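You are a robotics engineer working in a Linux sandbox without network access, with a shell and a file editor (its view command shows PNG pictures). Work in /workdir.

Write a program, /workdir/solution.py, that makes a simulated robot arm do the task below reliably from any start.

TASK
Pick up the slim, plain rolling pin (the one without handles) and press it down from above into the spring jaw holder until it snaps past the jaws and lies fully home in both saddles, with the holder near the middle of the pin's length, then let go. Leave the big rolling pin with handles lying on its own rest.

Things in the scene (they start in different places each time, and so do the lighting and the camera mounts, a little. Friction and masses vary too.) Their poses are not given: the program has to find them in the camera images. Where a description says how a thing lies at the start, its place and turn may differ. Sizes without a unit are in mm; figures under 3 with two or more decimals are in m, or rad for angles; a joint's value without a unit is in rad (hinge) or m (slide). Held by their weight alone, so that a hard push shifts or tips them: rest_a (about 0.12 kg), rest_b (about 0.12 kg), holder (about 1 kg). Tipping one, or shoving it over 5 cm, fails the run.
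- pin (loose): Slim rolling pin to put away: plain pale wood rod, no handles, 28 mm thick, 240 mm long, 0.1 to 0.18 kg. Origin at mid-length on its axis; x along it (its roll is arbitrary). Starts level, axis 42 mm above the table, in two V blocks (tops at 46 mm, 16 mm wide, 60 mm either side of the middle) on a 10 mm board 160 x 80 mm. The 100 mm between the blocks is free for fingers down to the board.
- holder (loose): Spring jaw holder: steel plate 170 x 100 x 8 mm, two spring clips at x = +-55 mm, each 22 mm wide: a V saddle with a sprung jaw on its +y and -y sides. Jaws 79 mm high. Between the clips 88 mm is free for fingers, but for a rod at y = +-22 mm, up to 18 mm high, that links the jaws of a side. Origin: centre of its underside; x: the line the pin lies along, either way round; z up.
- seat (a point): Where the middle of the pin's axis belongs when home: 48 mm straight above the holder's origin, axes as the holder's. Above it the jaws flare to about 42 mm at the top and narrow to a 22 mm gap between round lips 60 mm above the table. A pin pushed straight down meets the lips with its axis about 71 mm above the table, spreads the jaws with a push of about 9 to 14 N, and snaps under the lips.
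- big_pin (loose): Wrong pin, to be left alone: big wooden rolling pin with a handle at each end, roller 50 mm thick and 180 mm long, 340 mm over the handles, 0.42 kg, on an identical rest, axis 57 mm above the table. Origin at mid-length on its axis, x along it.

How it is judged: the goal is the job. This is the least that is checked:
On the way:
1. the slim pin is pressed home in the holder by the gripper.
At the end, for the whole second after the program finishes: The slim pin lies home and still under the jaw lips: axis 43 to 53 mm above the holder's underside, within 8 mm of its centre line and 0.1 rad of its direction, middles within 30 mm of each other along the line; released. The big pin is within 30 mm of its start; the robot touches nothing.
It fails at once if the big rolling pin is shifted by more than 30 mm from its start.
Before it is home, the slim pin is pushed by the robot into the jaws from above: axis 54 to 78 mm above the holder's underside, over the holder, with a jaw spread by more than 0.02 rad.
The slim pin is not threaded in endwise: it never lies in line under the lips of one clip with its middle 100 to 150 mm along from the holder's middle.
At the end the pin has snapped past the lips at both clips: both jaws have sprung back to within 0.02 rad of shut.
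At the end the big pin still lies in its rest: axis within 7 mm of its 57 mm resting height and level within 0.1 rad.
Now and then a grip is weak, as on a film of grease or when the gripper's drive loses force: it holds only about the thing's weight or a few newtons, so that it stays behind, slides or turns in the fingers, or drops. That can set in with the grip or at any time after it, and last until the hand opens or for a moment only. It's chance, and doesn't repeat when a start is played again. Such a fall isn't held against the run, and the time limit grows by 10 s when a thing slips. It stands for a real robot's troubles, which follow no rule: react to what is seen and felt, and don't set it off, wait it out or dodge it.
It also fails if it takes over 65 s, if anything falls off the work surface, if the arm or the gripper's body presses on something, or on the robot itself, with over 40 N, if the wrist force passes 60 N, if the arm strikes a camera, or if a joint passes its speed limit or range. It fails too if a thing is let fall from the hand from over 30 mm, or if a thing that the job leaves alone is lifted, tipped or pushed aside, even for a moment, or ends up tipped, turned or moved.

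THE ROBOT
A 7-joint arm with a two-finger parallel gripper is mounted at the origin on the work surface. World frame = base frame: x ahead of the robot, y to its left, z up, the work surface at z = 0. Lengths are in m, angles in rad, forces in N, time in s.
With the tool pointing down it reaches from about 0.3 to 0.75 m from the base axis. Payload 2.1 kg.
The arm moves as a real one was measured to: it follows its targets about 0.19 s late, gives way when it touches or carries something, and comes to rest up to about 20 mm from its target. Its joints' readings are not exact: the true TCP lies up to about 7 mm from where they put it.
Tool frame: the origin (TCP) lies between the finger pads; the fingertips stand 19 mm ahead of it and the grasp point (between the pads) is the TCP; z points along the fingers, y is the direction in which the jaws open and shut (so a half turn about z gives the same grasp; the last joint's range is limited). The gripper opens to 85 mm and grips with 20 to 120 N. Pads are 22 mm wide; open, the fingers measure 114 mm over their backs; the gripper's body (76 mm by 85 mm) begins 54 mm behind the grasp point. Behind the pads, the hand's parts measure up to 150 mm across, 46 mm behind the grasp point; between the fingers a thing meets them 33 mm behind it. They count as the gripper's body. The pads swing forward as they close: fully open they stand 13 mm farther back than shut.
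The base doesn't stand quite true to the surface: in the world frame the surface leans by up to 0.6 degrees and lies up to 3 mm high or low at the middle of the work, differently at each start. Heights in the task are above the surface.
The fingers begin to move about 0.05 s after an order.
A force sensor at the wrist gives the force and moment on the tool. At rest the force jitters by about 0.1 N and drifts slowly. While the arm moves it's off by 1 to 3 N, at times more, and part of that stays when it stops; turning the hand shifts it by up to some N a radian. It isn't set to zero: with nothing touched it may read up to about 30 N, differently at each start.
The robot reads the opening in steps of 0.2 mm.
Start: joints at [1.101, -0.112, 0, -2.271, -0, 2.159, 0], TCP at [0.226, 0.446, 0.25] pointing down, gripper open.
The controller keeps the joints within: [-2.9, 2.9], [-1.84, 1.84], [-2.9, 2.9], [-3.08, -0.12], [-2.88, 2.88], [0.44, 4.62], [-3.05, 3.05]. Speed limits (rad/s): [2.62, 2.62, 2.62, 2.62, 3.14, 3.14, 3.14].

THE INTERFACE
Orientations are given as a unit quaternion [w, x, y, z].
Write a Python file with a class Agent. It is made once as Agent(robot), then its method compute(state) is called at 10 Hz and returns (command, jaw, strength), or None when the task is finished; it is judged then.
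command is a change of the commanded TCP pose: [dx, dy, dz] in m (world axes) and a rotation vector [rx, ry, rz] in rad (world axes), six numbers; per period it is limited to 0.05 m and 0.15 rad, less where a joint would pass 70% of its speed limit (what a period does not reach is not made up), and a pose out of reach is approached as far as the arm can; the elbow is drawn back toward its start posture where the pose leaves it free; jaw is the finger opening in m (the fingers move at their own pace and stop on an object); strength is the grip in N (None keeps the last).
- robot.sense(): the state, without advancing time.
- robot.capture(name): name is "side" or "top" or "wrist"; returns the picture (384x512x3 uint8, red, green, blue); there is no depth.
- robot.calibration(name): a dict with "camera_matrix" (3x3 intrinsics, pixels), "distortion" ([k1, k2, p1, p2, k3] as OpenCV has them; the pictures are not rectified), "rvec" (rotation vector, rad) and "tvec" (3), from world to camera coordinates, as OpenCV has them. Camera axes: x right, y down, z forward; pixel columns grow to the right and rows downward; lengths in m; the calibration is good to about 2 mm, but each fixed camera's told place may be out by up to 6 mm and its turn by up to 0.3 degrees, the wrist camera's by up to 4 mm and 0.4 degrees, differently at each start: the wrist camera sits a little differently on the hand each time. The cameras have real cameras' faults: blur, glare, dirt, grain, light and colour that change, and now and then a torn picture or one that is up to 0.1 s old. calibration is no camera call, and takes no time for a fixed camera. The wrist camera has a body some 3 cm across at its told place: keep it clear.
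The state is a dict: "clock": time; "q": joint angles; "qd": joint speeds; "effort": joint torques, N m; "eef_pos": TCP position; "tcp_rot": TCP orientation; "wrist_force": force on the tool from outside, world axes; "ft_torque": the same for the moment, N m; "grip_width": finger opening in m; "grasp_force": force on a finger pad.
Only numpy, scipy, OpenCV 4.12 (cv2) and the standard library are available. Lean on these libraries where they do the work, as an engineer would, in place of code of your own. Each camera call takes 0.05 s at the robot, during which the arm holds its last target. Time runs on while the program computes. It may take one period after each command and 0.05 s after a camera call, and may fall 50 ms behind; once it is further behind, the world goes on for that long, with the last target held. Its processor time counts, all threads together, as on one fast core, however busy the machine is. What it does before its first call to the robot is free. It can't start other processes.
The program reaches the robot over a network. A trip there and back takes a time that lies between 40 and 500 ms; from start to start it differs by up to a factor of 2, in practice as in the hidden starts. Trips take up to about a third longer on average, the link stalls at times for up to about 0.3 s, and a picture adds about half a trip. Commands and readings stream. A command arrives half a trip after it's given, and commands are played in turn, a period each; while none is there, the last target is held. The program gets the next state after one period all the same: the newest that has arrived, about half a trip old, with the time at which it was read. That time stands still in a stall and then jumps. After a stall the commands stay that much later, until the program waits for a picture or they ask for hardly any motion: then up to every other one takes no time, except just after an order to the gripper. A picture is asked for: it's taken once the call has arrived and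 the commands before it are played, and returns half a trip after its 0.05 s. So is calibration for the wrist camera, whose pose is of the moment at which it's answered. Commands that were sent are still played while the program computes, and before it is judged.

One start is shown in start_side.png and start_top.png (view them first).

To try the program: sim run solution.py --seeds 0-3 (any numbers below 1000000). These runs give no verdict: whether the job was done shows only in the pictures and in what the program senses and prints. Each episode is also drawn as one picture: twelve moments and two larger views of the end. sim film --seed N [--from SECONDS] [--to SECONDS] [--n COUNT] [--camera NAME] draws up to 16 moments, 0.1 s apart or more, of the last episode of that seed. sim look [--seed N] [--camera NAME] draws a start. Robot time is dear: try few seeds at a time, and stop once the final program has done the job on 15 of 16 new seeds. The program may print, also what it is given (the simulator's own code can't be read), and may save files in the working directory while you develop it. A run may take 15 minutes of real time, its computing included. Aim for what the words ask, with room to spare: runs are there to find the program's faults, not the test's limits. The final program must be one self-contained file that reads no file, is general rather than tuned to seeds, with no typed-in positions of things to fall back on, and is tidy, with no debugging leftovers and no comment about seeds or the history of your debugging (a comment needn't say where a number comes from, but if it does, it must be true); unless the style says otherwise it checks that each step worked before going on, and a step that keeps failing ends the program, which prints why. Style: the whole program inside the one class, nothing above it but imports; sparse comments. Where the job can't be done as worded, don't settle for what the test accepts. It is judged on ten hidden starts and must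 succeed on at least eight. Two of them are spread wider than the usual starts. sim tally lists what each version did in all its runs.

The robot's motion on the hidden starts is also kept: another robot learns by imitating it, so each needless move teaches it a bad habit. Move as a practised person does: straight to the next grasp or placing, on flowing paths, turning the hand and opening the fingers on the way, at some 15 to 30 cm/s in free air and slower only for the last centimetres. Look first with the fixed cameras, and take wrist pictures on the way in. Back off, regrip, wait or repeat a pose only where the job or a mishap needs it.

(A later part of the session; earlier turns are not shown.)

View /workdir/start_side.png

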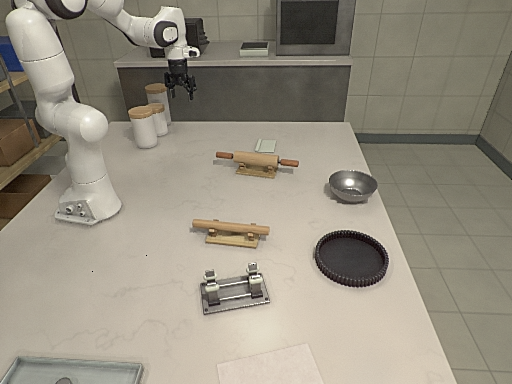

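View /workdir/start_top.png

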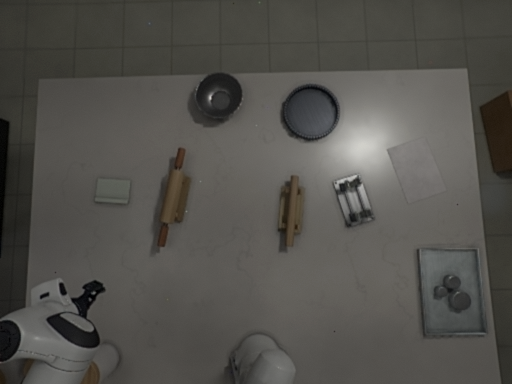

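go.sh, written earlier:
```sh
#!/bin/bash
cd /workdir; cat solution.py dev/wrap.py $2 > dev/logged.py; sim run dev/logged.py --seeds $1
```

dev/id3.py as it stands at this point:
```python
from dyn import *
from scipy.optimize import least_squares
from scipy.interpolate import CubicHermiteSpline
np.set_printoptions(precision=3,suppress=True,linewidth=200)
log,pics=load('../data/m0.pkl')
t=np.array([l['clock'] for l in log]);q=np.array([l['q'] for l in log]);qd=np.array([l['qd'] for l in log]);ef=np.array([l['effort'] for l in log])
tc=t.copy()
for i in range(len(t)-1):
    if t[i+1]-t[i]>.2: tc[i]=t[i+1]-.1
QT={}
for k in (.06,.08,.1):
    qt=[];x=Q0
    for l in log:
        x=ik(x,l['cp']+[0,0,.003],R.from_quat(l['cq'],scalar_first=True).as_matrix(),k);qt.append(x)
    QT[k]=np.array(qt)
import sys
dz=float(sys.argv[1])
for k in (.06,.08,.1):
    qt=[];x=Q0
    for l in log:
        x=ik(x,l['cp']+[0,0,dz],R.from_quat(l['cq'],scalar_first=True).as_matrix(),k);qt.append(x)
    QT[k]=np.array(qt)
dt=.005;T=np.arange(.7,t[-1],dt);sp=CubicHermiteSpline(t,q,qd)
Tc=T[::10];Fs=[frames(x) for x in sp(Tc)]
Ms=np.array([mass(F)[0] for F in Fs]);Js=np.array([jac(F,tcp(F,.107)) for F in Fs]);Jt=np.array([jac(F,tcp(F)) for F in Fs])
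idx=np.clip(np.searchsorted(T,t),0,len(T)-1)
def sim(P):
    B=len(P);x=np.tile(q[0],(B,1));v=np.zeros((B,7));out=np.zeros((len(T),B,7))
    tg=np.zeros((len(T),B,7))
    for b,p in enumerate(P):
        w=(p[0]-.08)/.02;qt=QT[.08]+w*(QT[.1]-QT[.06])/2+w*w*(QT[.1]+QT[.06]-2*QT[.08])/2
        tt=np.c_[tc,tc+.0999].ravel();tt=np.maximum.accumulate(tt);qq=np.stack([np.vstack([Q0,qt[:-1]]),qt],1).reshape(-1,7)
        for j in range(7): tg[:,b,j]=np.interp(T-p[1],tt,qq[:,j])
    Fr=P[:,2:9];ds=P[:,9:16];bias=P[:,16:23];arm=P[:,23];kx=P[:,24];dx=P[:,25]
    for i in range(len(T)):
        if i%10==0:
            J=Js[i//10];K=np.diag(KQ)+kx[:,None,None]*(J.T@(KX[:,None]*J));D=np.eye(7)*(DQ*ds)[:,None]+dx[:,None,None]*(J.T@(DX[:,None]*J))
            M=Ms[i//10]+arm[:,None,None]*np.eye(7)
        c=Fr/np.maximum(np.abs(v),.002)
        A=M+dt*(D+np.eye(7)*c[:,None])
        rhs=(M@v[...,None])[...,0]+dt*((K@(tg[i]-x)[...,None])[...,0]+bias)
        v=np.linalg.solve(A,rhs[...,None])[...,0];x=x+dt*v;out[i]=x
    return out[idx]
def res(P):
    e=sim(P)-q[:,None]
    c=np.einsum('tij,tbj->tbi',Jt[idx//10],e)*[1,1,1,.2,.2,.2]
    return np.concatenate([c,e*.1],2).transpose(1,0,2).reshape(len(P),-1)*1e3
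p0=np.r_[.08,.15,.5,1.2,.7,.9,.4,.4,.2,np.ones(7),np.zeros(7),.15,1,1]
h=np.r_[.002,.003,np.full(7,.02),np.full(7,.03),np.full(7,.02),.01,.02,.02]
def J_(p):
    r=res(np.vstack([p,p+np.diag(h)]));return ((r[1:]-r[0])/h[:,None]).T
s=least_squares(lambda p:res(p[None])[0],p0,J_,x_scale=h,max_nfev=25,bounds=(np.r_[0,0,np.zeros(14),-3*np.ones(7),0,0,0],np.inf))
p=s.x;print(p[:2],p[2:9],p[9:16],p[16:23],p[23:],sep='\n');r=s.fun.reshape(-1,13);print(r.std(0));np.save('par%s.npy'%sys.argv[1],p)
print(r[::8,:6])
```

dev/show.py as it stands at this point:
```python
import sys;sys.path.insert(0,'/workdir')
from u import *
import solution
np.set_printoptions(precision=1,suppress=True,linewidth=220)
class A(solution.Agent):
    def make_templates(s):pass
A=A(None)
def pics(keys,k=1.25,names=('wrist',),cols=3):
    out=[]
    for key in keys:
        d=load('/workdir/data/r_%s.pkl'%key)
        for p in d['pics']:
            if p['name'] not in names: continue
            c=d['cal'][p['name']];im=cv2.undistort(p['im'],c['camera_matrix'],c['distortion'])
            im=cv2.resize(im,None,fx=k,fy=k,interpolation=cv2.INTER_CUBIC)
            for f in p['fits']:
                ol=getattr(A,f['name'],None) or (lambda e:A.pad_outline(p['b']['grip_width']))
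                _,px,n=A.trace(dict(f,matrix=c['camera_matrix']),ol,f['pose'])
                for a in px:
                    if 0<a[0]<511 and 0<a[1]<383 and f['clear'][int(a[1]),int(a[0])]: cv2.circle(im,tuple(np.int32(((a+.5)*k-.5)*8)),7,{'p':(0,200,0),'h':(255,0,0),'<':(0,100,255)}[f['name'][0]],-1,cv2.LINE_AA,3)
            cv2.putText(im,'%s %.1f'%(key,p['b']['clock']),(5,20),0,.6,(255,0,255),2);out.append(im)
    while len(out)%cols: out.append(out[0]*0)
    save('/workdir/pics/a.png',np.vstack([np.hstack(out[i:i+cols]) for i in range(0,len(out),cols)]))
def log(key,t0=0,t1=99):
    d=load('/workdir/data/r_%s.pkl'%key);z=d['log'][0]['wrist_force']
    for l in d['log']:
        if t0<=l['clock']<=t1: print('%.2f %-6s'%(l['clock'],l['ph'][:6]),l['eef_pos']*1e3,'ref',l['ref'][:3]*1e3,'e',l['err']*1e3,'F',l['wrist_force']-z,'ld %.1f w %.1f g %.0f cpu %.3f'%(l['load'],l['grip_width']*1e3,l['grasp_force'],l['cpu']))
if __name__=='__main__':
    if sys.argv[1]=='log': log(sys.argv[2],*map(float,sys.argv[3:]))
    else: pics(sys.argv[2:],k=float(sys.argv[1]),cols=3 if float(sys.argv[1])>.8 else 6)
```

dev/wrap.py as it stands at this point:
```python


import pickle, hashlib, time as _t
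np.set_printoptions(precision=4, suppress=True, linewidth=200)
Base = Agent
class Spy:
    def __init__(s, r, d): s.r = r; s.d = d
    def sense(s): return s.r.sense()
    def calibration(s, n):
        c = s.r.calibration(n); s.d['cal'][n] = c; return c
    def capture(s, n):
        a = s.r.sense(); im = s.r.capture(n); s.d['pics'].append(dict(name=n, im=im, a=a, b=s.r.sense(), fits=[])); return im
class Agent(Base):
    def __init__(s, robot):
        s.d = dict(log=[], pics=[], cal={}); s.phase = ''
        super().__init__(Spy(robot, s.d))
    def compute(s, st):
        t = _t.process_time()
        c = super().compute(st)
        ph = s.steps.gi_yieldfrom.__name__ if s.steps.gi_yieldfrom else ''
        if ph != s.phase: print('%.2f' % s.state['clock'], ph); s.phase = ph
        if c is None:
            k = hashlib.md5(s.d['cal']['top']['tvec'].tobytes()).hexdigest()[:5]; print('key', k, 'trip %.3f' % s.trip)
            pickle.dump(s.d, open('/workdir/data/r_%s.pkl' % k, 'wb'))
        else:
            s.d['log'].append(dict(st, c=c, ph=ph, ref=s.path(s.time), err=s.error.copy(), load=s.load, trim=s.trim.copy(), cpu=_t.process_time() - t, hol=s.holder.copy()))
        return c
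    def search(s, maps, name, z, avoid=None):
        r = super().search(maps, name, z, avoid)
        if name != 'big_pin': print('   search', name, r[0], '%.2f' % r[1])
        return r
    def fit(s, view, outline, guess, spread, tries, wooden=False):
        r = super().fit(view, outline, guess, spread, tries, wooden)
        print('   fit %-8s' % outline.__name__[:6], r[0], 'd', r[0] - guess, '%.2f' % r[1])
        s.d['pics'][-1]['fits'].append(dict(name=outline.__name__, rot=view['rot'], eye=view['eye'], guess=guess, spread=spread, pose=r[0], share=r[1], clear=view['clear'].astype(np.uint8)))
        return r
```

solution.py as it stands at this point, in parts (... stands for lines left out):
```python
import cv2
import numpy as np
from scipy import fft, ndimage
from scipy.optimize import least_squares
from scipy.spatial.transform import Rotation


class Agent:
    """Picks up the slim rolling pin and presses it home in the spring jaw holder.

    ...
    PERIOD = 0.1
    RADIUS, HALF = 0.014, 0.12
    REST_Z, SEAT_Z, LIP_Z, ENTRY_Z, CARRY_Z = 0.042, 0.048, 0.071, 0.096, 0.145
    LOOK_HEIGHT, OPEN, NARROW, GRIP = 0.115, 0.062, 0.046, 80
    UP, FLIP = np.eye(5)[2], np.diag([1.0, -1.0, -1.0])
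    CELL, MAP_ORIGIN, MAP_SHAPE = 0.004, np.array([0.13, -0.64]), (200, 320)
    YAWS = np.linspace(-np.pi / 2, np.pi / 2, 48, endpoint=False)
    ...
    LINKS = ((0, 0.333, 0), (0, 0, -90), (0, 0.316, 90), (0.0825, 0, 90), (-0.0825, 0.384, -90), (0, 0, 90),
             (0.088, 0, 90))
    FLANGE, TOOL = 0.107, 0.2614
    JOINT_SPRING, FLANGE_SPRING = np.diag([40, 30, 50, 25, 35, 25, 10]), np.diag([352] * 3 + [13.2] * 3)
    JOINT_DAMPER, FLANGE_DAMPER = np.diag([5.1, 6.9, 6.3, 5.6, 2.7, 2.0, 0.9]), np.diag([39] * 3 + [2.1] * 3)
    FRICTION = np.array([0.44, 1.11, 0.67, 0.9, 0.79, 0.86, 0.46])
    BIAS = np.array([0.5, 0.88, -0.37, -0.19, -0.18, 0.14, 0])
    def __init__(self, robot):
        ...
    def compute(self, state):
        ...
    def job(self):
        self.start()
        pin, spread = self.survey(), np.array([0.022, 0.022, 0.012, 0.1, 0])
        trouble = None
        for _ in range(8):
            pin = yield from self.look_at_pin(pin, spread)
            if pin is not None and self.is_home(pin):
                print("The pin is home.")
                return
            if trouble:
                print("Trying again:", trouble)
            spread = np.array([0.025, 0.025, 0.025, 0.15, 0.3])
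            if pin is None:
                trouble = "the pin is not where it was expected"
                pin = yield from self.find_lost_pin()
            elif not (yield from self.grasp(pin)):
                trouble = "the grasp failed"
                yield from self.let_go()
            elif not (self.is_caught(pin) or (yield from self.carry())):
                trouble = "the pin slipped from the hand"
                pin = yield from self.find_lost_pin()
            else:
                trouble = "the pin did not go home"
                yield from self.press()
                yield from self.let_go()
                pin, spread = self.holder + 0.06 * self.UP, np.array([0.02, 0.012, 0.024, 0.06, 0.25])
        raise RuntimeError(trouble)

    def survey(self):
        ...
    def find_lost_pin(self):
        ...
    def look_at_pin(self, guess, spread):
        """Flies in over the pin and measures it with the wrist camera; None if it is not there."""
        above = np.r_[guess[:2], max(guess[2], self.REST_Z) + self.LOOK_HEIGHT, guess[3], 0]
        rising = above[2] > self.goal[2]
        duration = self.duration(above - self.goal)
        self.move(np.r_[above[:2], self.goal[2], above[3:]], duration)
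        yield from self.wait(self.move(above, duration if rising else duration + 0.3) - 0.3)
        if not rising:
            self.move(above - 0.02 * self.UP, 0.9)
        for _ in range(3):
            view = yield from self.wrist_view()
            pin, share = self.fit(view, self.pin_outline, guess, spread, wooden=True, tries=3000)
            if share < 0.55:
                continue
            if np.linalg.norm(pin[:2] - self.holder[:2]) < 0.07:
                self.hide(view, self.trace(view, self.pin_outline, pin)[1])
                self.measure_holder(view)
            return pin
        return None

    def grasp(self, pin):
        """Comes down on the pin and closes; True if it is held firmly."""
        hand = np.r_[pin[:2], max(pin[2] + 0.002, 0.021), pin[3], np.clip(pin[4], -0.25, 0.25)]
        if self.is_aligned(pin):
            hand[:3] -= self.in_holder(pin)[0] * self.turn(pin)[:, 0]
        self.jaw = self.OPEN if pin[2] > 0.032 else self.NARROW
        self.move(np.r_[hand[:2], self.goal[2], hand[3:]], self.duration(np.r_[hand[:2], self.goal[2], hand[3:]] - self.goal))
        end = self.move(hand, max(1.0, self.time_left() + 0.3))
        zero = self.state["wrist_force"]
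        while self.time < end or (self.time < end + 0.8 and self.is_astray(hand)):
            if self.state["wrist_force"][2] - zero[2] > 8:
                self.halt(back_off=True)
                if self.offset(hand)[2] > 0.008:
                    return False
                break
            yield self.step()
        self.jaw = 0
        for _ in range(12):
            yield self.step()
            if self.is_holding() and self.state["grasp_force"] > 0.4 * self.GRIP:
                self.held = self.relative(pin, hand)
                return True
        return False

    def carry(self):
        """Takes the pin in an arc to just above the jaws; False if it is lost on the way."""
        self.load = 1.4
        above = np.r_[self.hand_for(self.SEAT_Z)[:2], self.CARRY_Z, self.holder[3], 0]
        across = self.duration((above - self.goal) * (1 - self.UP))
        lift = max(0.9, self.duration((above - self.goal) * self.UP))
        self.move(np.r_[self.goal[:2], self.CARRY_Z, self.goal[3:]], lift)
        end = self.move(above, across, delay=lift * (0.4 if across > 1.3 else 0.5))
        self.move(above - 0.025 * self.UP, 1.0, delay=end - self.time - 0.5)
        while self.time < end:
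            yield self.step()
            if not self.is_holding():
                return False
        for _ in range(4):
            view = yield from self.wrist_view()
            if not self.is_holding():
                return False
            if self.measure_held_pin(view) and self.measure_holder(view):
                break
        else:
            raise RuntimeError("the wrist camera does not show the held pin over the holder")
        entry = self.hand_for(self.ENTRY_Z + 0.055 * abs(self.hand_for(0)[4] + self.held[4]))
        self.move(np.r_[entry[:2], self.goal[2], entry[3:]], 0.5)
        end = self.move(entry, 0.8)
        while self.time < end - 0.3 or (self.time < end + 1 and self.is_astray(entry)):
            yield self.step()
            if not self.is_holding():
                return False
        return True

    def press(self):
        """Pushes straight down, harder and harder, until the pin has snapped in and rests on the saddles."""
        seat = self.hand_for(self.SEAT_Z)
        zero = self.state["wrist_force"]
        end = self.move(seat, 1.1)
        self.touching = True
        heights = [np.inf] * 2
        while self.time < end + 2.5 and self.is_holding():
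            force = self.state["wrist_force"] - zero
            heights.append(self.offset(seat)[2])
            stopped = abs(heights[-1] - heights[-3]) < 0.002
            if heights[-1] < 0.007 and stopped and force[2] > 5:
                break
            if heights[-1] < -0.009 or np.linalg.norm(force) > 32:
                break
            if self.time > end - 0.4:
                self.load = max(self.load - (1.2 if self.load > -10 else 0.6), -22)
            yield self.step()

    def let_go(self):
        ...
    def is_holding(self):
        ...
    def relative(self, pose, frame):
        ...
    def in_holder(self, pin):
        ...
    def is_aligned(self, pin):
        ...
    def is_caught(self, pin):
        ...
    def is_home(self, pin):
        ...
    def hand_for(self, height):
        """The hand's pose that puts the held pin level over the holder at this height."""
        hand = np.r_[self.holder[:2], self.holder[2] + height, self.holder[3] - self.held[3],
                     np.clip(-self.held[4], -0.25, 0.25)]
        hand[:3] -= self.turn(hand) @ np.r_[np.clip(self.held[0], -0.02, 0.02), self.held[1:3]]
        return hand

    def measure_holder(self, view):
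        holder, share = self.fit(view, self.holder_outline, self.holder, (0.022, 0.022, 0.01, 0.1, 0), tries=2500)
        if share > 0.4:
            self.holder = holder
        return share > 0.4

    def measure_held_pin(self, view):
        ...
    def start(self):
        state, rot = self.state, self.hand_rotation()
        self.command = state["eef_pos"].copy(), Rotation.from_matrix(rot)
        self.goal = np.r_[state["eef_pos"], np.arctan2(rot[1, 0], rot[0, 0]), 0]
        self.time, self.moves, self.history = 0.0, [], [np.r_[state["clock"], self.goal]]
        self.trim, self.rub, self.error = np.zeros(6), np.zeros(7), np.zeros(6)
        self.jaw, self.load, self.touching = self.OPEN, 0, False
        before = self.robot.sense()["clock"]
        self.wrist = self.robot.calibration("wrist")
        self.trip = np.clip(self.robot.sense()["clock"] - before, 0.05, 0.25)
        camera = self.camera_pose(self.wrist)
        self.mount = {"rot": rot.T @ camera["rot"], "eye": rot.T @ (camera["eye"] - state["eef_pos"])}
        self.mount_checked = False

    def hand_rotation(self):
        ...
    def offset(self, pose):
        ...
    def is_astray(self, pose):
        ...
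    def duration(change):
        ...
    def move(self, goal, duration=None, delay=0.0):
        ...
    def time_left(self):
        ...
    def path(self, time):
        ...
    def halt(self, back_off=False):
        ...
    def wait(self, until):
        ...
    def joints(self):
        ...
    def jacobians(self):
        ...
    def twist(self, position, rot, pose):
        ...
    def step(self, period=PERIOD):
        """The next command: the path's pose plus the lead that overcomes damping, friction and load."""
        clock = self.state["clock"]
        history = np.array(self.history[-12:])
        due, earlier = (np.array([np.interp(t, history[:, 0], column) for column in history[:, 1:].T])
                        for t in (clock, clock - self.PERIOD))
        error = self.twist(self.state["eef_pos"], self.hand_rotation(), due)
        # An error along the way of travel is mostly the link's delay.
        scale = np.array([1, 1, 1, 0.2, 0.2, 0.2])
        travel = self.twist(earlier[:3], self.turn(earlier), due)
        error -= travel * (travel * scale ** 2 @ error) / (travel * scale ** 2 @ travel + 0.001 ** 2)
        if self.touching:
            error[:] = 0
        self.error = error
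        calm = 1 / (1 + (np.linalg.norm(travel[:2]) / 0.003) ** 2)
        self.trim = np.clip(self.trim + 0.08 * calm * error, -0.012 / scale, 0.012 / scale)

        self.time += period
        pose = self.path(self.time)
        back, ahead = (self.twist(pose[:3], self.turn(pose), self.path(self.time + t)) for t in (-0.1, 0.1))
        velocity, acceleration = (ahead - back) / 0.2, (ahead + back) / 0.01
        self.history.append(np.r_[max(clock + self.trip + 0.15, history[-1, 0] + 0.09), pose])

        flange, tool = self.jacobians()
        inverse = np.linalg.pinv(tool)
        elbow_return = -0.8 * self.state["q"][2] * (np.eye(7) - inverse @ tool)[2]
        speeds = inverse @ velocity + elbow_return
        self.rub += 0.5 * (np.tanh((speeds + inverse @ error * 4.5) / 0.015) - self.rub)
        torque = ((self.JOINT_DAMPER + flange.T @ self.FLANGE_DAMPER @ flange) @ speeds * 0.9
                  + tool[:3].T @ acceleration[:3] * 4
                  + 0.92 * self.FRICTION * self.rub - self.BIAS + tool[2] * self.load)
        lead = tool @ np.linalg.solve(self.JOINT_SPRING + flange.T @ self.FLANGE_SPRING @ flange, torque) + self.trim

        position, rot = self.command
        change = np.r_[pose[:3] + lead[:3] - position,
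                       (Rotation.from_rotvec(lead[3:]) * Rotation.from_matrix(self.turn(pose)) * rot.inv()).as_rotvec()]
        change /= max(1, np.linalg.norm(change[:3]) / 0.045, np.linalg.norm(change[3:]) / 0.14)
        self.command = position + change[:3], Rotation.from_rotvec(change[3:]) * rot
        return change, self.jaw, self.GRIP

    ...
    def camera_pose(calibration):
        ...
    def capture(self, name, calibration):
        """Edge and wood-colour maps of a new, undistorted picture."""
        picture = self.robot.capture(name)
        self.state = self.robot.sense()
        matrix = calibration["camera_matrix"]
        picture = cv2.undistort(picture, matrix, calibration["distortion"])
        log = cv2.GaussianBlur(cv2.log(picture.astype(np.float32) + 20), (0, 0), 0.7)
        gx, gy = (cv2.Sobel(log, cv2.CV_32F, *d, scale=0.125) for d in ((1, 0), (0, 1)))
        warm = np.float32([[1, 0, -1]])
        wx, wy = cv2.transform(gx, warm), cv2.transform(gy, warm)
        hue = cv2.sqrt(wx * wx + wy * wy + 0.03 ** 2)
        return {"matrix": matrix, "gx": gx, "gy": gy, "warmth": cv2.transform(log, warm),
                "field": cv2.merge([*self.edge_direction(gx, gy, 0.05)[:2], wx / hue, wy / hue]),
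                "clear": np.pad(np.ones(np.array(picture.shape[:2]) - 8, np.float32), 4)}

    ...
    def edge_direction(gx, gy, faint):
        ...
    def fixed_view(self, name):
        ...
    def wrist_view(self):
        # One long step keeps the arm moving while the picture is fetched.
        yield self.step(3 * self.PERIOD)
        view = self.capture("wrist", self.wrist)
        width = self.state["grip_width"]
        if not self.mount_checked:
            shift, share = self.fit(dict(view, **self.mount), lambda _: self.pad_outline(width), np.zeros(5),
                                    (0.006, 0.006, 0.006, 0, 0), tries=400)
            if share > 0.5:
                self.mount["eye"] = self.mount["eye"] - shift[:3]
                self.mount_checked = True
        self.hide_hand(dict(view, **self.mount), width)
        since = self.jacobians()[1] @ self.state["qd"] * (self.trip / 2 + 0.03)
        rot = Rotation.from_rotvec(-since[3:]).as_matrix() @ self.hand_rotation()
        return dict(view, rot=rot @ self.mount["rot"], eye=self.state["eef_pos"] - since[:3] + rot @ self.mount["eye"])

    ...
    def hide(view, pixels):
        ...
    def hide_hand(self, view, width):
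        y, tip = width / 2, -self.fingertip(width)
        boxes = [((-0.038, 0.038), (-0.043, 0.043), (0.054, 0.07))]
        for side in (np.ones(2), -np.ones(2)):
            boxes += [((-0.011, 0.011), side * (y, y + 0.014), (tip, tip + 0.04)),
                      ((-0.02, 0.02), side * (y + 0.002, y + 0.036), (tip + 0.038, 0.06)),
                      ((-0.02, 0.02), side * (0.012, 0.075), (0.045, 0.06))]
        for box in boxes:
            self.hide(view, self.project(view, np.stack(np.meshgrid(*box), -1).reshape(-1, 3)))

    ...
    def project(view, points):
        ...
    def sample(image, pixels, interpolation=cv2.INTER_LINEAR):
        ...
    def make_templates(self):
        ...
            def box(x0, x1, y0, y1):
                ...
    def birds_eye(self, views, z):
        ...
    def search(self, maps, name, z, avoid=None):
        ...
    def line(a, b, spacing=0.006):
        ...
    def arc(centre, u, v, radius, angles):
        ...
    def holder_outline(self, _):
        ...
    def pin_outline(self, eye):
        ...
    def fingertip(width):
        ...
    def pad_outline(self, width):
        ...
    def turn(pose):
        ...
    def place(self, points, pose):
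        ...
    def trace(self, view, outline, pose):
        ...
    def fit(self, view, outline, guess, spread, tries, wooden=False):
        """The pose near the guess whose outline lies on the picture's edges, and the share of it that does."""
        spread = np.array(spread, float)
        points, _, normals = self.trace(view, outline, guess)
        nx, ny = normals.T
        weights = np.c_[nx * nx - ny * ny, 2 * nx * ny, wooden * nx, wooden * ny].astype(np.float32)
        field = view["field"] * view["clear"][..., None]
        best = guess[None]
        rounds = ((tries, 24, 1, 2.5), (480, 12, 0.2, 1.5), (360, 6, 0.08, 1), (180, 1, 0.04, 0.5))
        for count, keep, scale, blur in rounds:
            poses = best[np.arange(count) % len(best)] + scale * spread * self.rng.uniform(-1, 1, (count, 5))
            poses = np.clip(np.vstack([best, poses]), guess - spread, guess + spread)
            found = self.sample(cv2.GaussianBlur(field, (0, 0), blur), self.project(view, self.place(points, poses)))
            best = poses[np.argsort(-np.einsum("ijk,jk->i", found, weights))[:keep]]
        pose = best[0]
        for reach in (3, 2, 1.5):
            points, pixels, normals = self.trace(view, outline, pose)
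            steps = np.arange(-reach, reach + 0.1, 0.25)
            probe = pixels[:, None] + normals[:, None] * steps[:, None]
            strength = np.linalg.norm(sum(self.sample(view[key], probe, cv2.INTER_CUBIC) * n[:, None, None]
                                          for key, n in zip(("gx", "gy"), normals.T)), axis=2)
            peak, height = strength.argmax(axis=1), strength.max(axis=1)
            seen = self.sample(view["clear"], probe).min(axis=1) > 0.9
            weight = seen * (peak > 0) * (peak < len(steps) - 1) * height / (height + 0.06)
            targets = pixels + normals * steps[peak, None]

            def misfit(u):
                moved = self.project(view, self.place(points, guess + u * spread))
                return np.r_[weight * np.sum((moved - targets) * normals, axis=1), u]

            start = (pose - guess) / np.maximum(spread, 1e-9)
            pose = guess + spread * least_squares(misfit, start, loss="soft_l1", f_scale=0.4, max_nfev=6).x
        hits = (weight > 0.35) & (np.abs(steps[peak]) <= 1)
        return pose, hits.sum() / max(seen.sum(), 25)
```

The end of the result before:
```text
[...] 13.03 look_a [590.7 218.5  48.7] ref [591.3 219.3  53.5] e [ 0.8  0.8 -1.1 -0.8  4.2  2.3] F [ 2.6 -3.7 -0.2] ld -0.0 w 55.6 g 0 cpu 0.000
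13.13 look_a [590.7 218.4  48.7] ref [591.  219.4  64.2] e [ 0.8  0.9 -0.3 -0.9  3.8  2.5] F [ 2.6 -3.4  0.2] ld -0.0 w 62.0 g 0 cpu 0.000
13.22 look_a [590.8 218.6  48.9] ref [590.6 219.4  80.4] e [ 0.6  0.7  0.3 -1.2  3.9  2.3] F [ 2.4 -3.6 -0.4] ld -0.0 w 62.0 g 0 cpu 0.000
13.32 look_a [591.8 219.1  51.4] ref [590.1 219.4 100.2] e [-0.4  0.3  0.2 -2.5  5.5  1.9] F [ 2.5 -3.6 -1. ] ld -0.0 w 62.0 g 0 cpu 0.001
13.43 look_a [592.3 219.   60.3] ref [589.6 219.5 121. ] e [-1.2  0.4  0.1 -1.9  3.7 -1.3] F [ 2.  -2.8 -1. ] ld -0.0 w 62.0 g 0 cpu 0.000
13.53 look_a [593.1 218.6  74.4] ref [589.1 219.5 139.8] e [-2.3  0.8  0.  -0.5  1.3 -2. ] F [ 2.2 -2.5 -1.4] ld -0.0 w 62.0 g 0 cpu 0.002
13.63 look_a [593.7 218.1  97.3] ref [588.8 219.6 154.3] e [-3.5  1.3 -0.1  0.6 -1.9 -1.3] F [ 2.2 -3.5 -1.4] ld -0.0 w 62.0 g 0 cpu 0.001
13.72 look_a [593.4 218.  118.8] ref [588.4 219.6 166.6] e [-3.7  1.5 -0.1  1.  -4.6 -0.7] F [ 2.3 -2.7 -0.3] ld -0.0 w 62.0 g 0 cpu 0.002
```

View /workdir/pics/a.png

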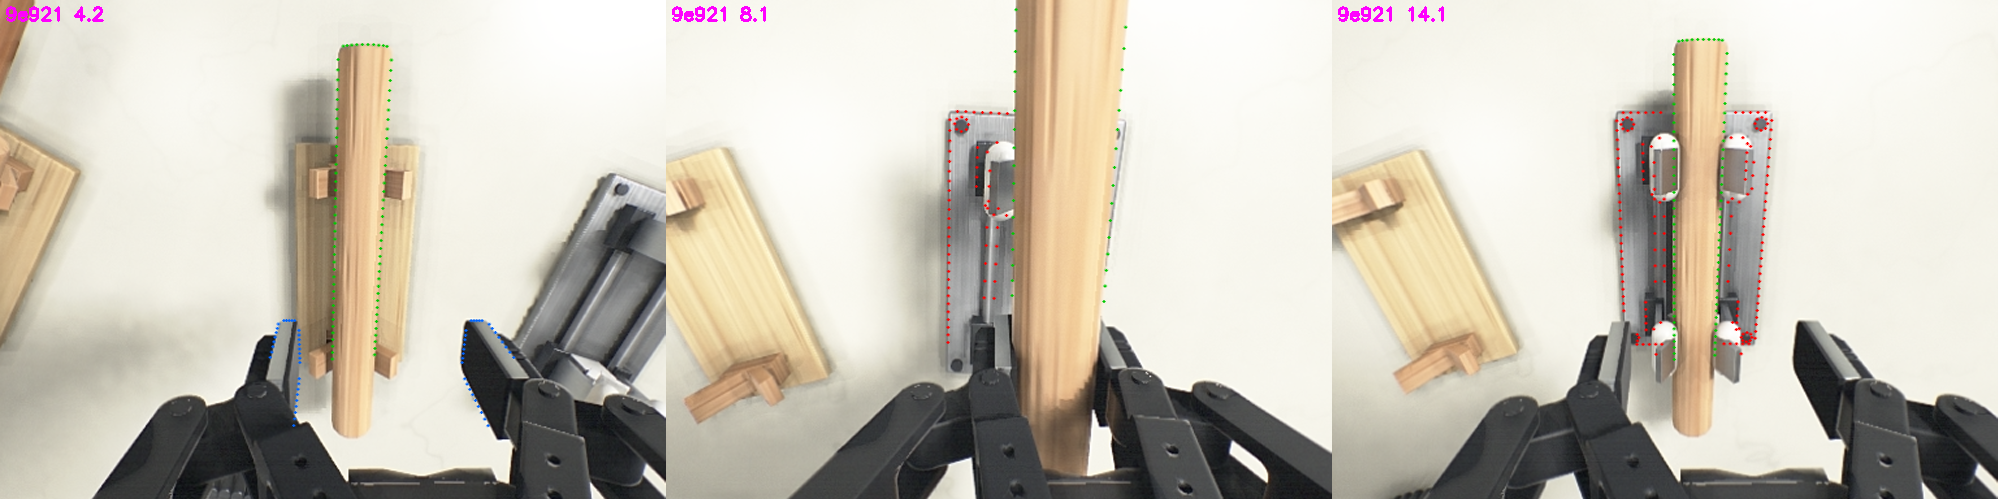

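```bash
cd /workdir/dev; python3 -c "
from show import *
np.set_printoptions(precision=1)
d=load('../data/r_9e921.pkl')
for p in d['pics']:
    if p['name']!='wrist':print(p['a']['clock'],p['b']['clock']);continue
    for k in 'ab':
        A.state=p[k];print(k,p[k]['clock'],p[k]['eef_pos']*1e3,(A.jacobians()[1]@p[k]['qd'])[:3]*1e3)
    print(p['fits'][-1]['eye']*1e3,p['fits'][-1]['pose']*1e3)
w=[p for p in d['pics'] if p['name']=='wrist']
save('../pics/b.png',np.hstack([cv2.resize(np.uint8((p['im']/255)**.6*255*(.6+.4*p['fits'][0 if i else 1]['clear'][...,None])),None,fx=1.3,fy=1.3) for i,p in enumerate(w)]))
"
```

View /workdir/pics/b.png

```text
0.075 0.3083
0.3083 0.55
a 3.9083 [542.8  28.4 156.9] [ 1.6  3.  -1.5]
b 4.1583 [543.1  29.  155. ] [  1.4  -1.6 -26.8]
[458.5   7.6 277.6] [547.9  26.6  41.4   7.1   0. ]
a 7.85 [583.2 219.8 133.9] [  4.6   4.1 -40.1]
b 8.1 [585.4 221.1 124.7] [ -1.    3.7 -36.9]
[498.6 224.8 248.1] [ 588.4  219.6   -8.4 -308.4    0. ]
a 13.8333 [591.6 218.1 142.5] [-21.5   0.4 196.2]
b 14.075 [588.4 219.3 171.3] [-1.7  5.8 38.6]
[502.2 226.1 289.9] [ 590.3  220.     5.9 -304.2    0. ]
```

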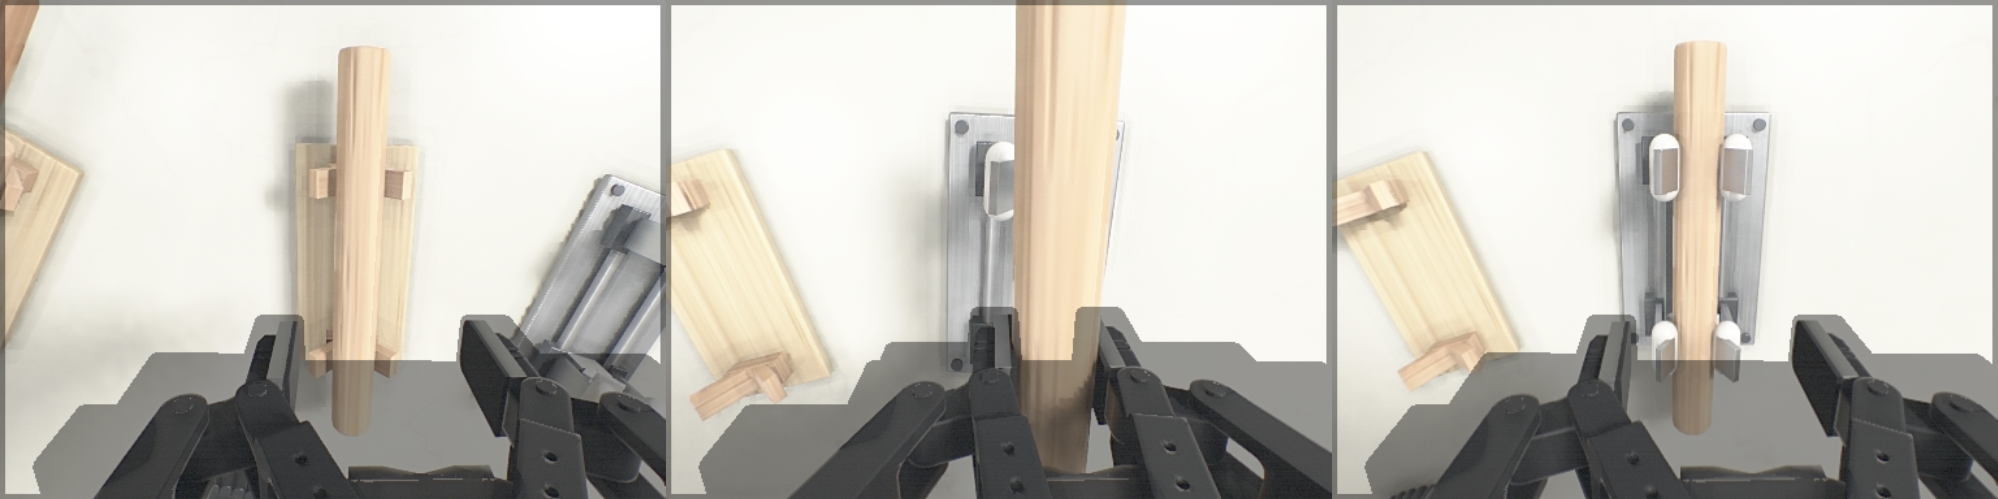

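```bash
cd /workdir; python3 - <<'E'
s=open('solution.py').read()
def rep(a,b,n=1):
    global s
    assert s.count(a)>=1,a
    s=s.replace(a,b)
def between(a,b,new):
    global s
    i=s.index(a);j=s.index(b,i);s=s[:i]+new+s[j:]
rep("from scipy.optimize","from scipy.interpolate import CubicHermiteSpline\nfrom scipy.optimize")
between("        boxes = [((-0.038","        for box in boxes",'''        boxes = [((-0.015, 0.015), (-0.03, 0.03), (0.059, 0.07))]
        for side in (np.ones(2), -np.ones(2)):
            boxes += [((-0.011, 0.011), side * (y, y + 0.013), (tip, tip + 0.04)),
                      ((-0.014, 0.014), side * (y + 0.002, y + 0.042), (tip + 0.044, 0.07)),
                      ((-0.02, 0.02), side * (y * 0.7, y + 0.02), (0.053, 0.07))]
''')
rep('''        picture = self.robot.capture(name)
        self.state = self.robot.sense()
''','''        before = self.robot.sense()
        picture = self.robot.capture(name)
        self.state = after = self.robot.sense()
        took = max(after["clock"] - before["clock"], 0.05)
        self.trip += 0.4 * (min((took - 0.05) / 1.5, 0.3) - self.trip)
        joints = CubicHermiteSpline((-took, 0), (before["q"], after["q"]), (before["qd"], after["qd"]))
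''')
rep('''        return {"matrix": matrix, "gx"''','''        return {"q": joints(-min(took / 2, self.trip / 2 + 0.03)),
                "matrix": matrix, "gx"''')
rep('''self.jacobians()[1] @ self.state["qd"] * (self.trip / 2 + 0.03)''','''self.jacobians()[1] @ (self.state["q"] - view["q"])''')
between('''        before = self.robot.sense()["clock"]''','''        camera = self''','''        self.wrist, self.trip = self.robot.calibration("wrist"), 0.13
''')
between("            strength = np.linalg.norm(sum(","            peak, height",'''            slope = sum(self.sample(view[key], probe, cv2.INTER_CUBIC) * n[:, None, None]
                        for key, n in zip(("gx", "gy"), normals.T))
            strength = np.linalg.norm(slope, axis=2)
            if wooden:
                strength = np.maximum(0.3 * np.minimum(strength, 0.2) + 1.5 * (slope[..., 0] - slope[..., 2]), 0)
''')
between("            start = (pose - guess)","        hits =",'''            start = np.clip((pose - guess) / np.maximum(spread, 1e-9), -1, 1)
            pose = guess + spread * least_squares(misfit, start, bounds=(-1.2, 1.2), loss="soft_l1", f_scale=0.4,
                                                  max_nfev=6).x
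''')
rep("axis=1), u]","axis=1), 2 * u]")
between("    def measure_holder","        if share > 0.4:",'''    def measure_holder(self, view, height_spread):
        guess = np.r_[self.holder[:2], self.table, self.holder[3], 0]
        holder, share = self.fit(view, self.holder_outline, guess, (0.022, 0.022, height_spread, 0.1, 0.02), tries=2500)
''')
rep("self.measure_holder(view):","self.measure_holder(view, 0.005):")
rep("self.measure_holder(view)\n","self.measure_holder(view, 0.018)\n")
rep("            if pin is not None and self.is_home(pin):","""            if pin is not None and trouble is None:
                self.table = pin[2] - self.REST_Z
            if pin is not None and self.is_home(pin):""")
rep("        self.mount_checked = False","        self.mount_checked, self.table = False, 0.0")
rep("max(1.0, self.time_left() + 0.3)","max(1.15, self.time_left() + 0.3)")
rep("acceleration[:3] * 4","acceleration[:3] * 5")
between("            if heights[-1] < 0.007 and","            yield self.step()",'''            if heights[-1] < 0.011 and stopped and force[2] > 8:
                break
            if heights[-1] < -0.012 or np.linalg.norm(force) > 30:
                break
            if self.time > end - 0.55:
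                self.load = max(self.load - (1.5 if self.load > -12 else 0.7), -22)
''')
open('solution.py','w').write(s)
E
cat > dev/replay.py <<'E'
from show import *
import time
np.set_printoptions(precision=1,suppress=True,linewidth=220)
def views(key):
    d=load('/workdir/data/r_%s.pkl'%key);A.mount_checked=False
    class Rb:
        def sense(s): s.n+=1;return s.p['a'] if s.n==1 else s.p['b']
        def capture(s,n): return s.p['im']
        def calibration(s,n): return d['cal'][n]
    A.robot=rb=Rb();A.state=d['pics'][0]['a'];A.start();A.step=lambda *a:None
    for p in d['pics']:
        if p['name']!='wrist':continue
        rb.p=p;rb.n=0;g=A.wrist_view();next(g)
        try: next(g)
        except StopIteration as e: yield p,e.value
def refit(keys,out=None):
    for key in keys:
        for p,v in views(key):
            fits=[];o=type(A).fit
            def f(view,ol,*a,**k):
                r=o(A,view,ol,*a,**k);fits.append(dict(name=ol.__name__,rot=view['rot'],eye=view['eye'],pose=r[0],clear=view['clear'].copy()));print(key,'%.1f'%p['b']['clock'],ol.__name__[:4],r[0]*1e3,'%.2f'%r[1]);return r
            A.fit=f
            F=[x for x in p['fits'] if x['name']!='<lambda>']
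            if abs(p['b']['grip_width']-.028)<.005:
                A.held=np.zeros(5);A.measure_held_pin(v)
                if len(F)>1: A.holder=F[1]['guess'];A.measure_holder(v,.005)
            elif F:
                pin,_=A.fit(v,A.pin_outline,F[0]['guess']*[1,1,0,1,1]+A.UP*(.06 if len(F)>1 else F[0]['guess'][2]),F[0]['spread'],wooden=True,tries=3000)
                if len(F)>1: A.hide(v,A.trace(v,A.pin_outline,pin)[1]);A.holder=F[1]['guess'];A.measure_holder(v,.018);print('      rel',A.in_holder(pin)*1e3)
                else: A.table=pin[2]-.042
            del A.fit
            if out is not None:
                c=A.wrist;k=1.3;im=cv2.resize(np.uint8(cv2.undistort(p['im'],c['camera_matrix'],c['distortion'])*(.7+.3*fits[0]['clear'][...,None])),None,fx=k,fy=k,interpolation=cv2.INTER_CUBIC)
                for x in fits:
                    for a in A.trace(dict(x,matrix=c['camera_matrix']),getattr(A,x['name']),x['pose'])[1]:
                        if 0<a[0]<511 and 0<a[1]<383 and x['clear'][int(a[1]),int(a[0])]: cv2.circle(im,tuple(np.int32(((a+.5)*k-.5)*8)),7,{'p':(0,200,0),'h':(255,0,0)}[x['name'][0]],-1,cv2.LINE_AA,3)
                out.append(im)
if __name__=='__main__':
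    out=[];refit(sys.argv[1:],out)
    while len(out)%3: out.append(out[0]*0)
    save('/workdir/pics/a.png',np.vstack([np.hstack(out[i:i+3]) for i in range(0,len(out),3)]))
E
cd dev; python3 replay.py 9e921
```

View /workdir/pics/a.png

```text
9e921 4.2 pin_ [548.3  26.6  42.7   9.    0. ] 0.70
9e921 8.1 pin_ [ 0.  -0.   1.5  1.8  7.5] 0.95
9e921 8.1 hold [ 588.6  219.7    0.1 -304.6   -4.7] 0.67
9e921 14.1 pin_ [ 591.3  218.8   51.6 -306.1   -0.5] 0.70
9e921 14.1 hold [ 590.5  219.6    2.1 -305.1  -13.8] 0.79
      rel [ 1.7 -0.6 49.5 -1.  13.2]
```

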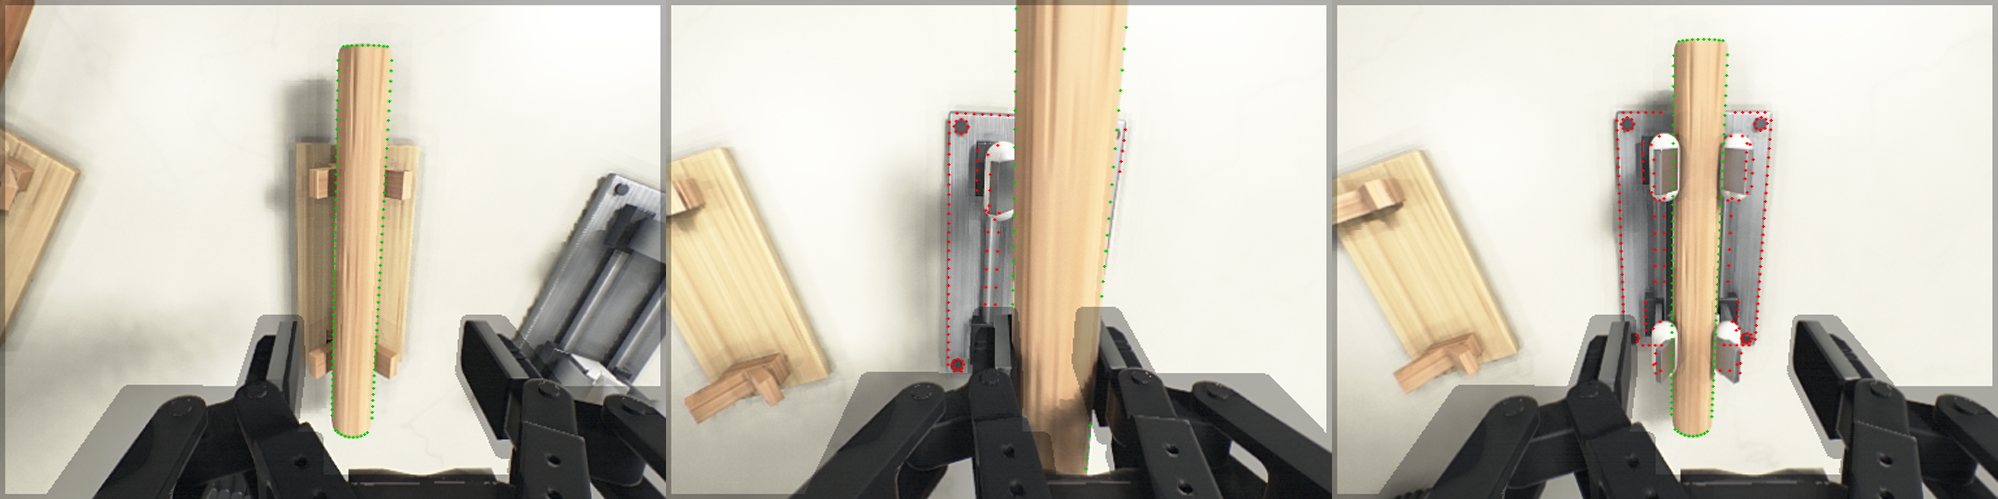

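```bash
cd /workdir; python3 - <<'E'
s=open('solution.py').read()
i=s.index("            strength = np.linalg.norm(slope");j=s.index("            seen = ")
s=s[:i]+'''            strength = np.linalg.norm(slope, axis=2)
            peak = (strength + 3 * wooden * (slope[..., 0] - slope[..., 2])).argmax(axis=1)
            height = strength[np.arange(len(peak)), peak]
'''+s[j:]
open('solution.py','w').write(s)
s=open('dev/wrap.py').read()
s=s.replace("if ph != s.phase: print('%.2f' % s.state['clock'], ph); s.phase = ph","""k = hashlib.md5(s.d['cal']['top']['tvec'].tobytes()).hexdigest()[:5]
        if not s.phase: print('key', k)
        if ph != s.phase:
            print('%.2f' % s.state['clock'], ph); s.phase = ph; pickle.dump(s.d, open('/workdir/data/r_%s.pkl' % k, 'wb'))""").replace("print('key', k, 'trip","print('trip")
open('dev/wrap.py','w').write(s)
E
cd dev; python3 replay.py 9e921; ./go.sh 1-4 | tee /tmp/o;  python3 show.py 1 $(grep -o 'key .....' /tmp/o | cut -c5-)
```

View /workdir/pics/a.png

```text
9e921 4.2 pin_ [548.3  26.5  42.9   7.8   0. ] 0.80
9e921 8.1 pin_ [ 0.  -0.1  2.5  2.2 -1.3] 0.89
9e921 8.1 hold [ 588.4  219.8    0.3 -304.6   -4.9] 0.68
9e921 14.1 pin_ [ 591.3  218.9   51.6 -305.5   -2.2] 0.80
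9e921 14.1 hold [ 590.5  219.6    2.1 -305.1  -12.9] 0.81
      rel [ 1.6 -0.4 49.5 -0.5 10.7]
seed 1: ran (12.84 s, 0.62 s of it while the program computed)
  peaks (forces smoothed over 0.04 s; joint_speed as a share of its limit): {'wrist_N': 18.09, 'joint_speed': 0.31}
  printed:
       search pin [ 0.5555  0.121   0.042  -0.1154  0.    ] 0.72
       search holder [ 0.5918 -0.0828  0.      0.2472  0.    ] 0.71
    key afbbd
    0.41 look_at_pin
       fit <lambd   [ 0.0023 -0.0031  0.0019  0.      0.    ] d [ 0.0023 -0.0031  0.0019  0.      0.    ] 0.73
       fit pin_ou   [ 0.5625  0.1161  0.0392 -0.1283  0.    ] d [ 0.007  -0.0049 -0.0028 -0.0129  0.    ] 0.82
    3.66 grasp
    5.36 carry
       fit pin_ou   [ 0.      0.0005 -0.0027  0.0055  0.0275] d [ 0.      0.0005 -0.0027  0.0055  0.0275] 1.00
       fit holder   [ 0.5974 -0.0937 -0.0024  0.2463  0.0084] d [ 0.0056 -0.0109  0.0004 -0.001   0.0084] 0.61
    8.35 press
    9.75 let_go
    10.15 look_at_pin
       fit pin_ou   [ 0.5961 -0.0952  0.0457  0.2407 -0.0033] d [-0.0013 -0.0015 -0.0119 -0.0056 -0.0118] 0.79
       fit holder   [ 0.5989 -0.0953  0.0001  0.2403  0.0022] d [ 0.0015 -0.0016  0.003  -0.006   0.0022] 0.71
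    The pin is home.
    11.34 
    trip 0.095
seed 2: ran (14.09 s, 0.53 s of it while the program computed)
  peaks (forces smoothed over 0.04 s; joint_speed as a share of its limit): {'wrist_N': 16.36, 'joint_speed': 0.18}
  printed:
       search pin [ 0.5963  0.0956  0.042  -0.1745  0.    ] 0.83
       search holder [ 0.6249 -0.2256  0.     -0.2348  0.    ] 0.84
    key f5006
    0.60 look_at_pin
       fit <lambd   [0.0038 0.0001 0.0007 0.     0.    ] d [0.0038 0.0001 0.0007 0.     0.    ] 0.90
       fit pin_ou   [ 0.5964  0.0901  0.0407 -0.1971  0.    ] d [ 0.0001 -0.0055 -0.0013 -0.0226  0.    ] 0.88
    4.08 grasp
    5.89 carry
       fit pin_ou   [ 0.      0.0001 -0.0036  0.0013  0.0115] d [ 0.      0.0001 -0.0036  0.0013  0.0115] 0.90
       fit holder   [ 0.6238 -0.2318 -0.0037 -0.2638 -0.0007] d [-0.001  -0.0062 -0.0024 -0.029  -0.0007] 0.80
    9.44 press
    10.94 let_go
    11.44 look_at_pin
       fit pin_ou   [ 0.6213 -0.2315  0.0464 -0.262  -0.0088] d [-0.0026  0.0003 -0.0099  0.0018 -0.0082] 0.80
       fit holder   [ 0.6258 -0.233  -0.0031 -0.2569 -0.0099] d [ 0.002  -0.0012 -0.0018  0.0068 -0.0099] 0.70
    The pin is home.
    12.61 
    trip 0.144
seed 3: ran (13.07 s, 0.58 s of it while the program computed)
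  peaks (forces smoothed over 0.04 s; joint_speed as a share of its limit): {'wrist_N': 13.94, 'joint_speed': 0.39}
  printed:
       search pin [ 0.6368  0.155   0.042  -0.0511  0.    ] 0.80
       search holder [0.4172 0.0728 0.     0.0309 0.    ] 0.73
    key ba9e5
    0.39 look_at_pin
       fit <lambd   [ 0.0006 -0.0005  0.0028  0.      0.    ] d [ 0.0006 -0.0005  0.0028  0.      0.    ] 0.70
       fit pin_ou   [ 0.6408  0.1561  0.0407 -0.0873  0.    ] d [ 0.004   0.0012 -0.0013 -0.0362  0.    ] 0.98
    3.87 grasp
    5.55 carry
       fit pin_ou   [ 0.      0.     -0.0015 -0.0015 -0.0045] d [ 0.      0.     -0.0015 -0.0015 -0.0045] 0.87
       fit holder   [ 0.4145  0.0751 -0.      0.0256 -0.0013] d [-0.0027  0.0024  0.0013 -0.0053 -0.0013] 0.70
    8.72 press
    10.02 let_go
    10.42 look_at_pin
       fit pin_ou   [ 0.4108  0.0739  0.0432  0.0296 -0.0049] d [-0.0037 -0.0013 -0.0167  0.004  -0.0037] 0.79
       fit holder   [ 0.4195  0.0739 -0.0087  0.026  -0.0162] d [ 0.005  -0.0012 -0.0074  0.0004 -0.0162] 0.71
    The pin is home.
    11.59 
    trip 0.091
seed 4: ran (13.83 s, 0.55 s of it while the program computed)
  peaks (forces smoothed over 0.04 s; joint_speed as a share of its limit): {'wrist_N': 18.66, 'joint_speed': 0.2}
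  printed:
       search pin [ 0.5654 -0.0748  0.042  -0.1607  0.    ] 0.79
       search holder [ 0.5682 -0.3251  0.     -0.256   0.    ] 0.69
    key fb7a1
    0.42 look_at_pin
       fit <lambd   [-0.0002 -0.0004 -0.0013  0.      0.    ] d [-0.0002 -0.0004 -0.0013  0.      0.    ] 0.82
       fit pin_ou   [ 0.5713 -0.08    0.0424 -0.1799  0.    ] d [ 0.0058 -0.0052  0.0004 -0.0192  0.    ] 0.75
    4.53 grasp
    6.20 carry
       fit pin_ou   [ 0.     -0.0001  0.0012  0.0008  0.0006] d [ 0.     -0.0001  0.0012  0.0008  0.0006] 1.00
       fit holder   [ 0.5716 -0.3318  0.0008 -0.272  -0.0012] d [ 0.0034 -0.0067  0.0003 -0.016  -0.0012] 0.86
    9.22 press
    10.62 let_go
    11.12 look_at_pin
       fit pin_ou   [ 0.5706 -0.3328  0.049  -0.2673 -0.0052] d [-0.0009 -0.001  -0.0118  0.0046 -0.004 ] 0.82
       fit holder   [ 0.5725 -0.3342  0.0028 -0.2678 -0.0062] d [ 0.0009 -0.0024  0.0024  0.0042 -0.0062] 0.76
    The pin is home.
    12.32 
    trip 0.112
seed 1 drawn, picture: /workdir/pics/film_23_1.png
seed 2 drawn, picture: /workdir/pics/film_23_2.png
seed 3 drawn, picture: /workdir/pics/film_23_3.png
seed 4 drawn, picture: /workdir/pics/film_23_4.png
4 run
```

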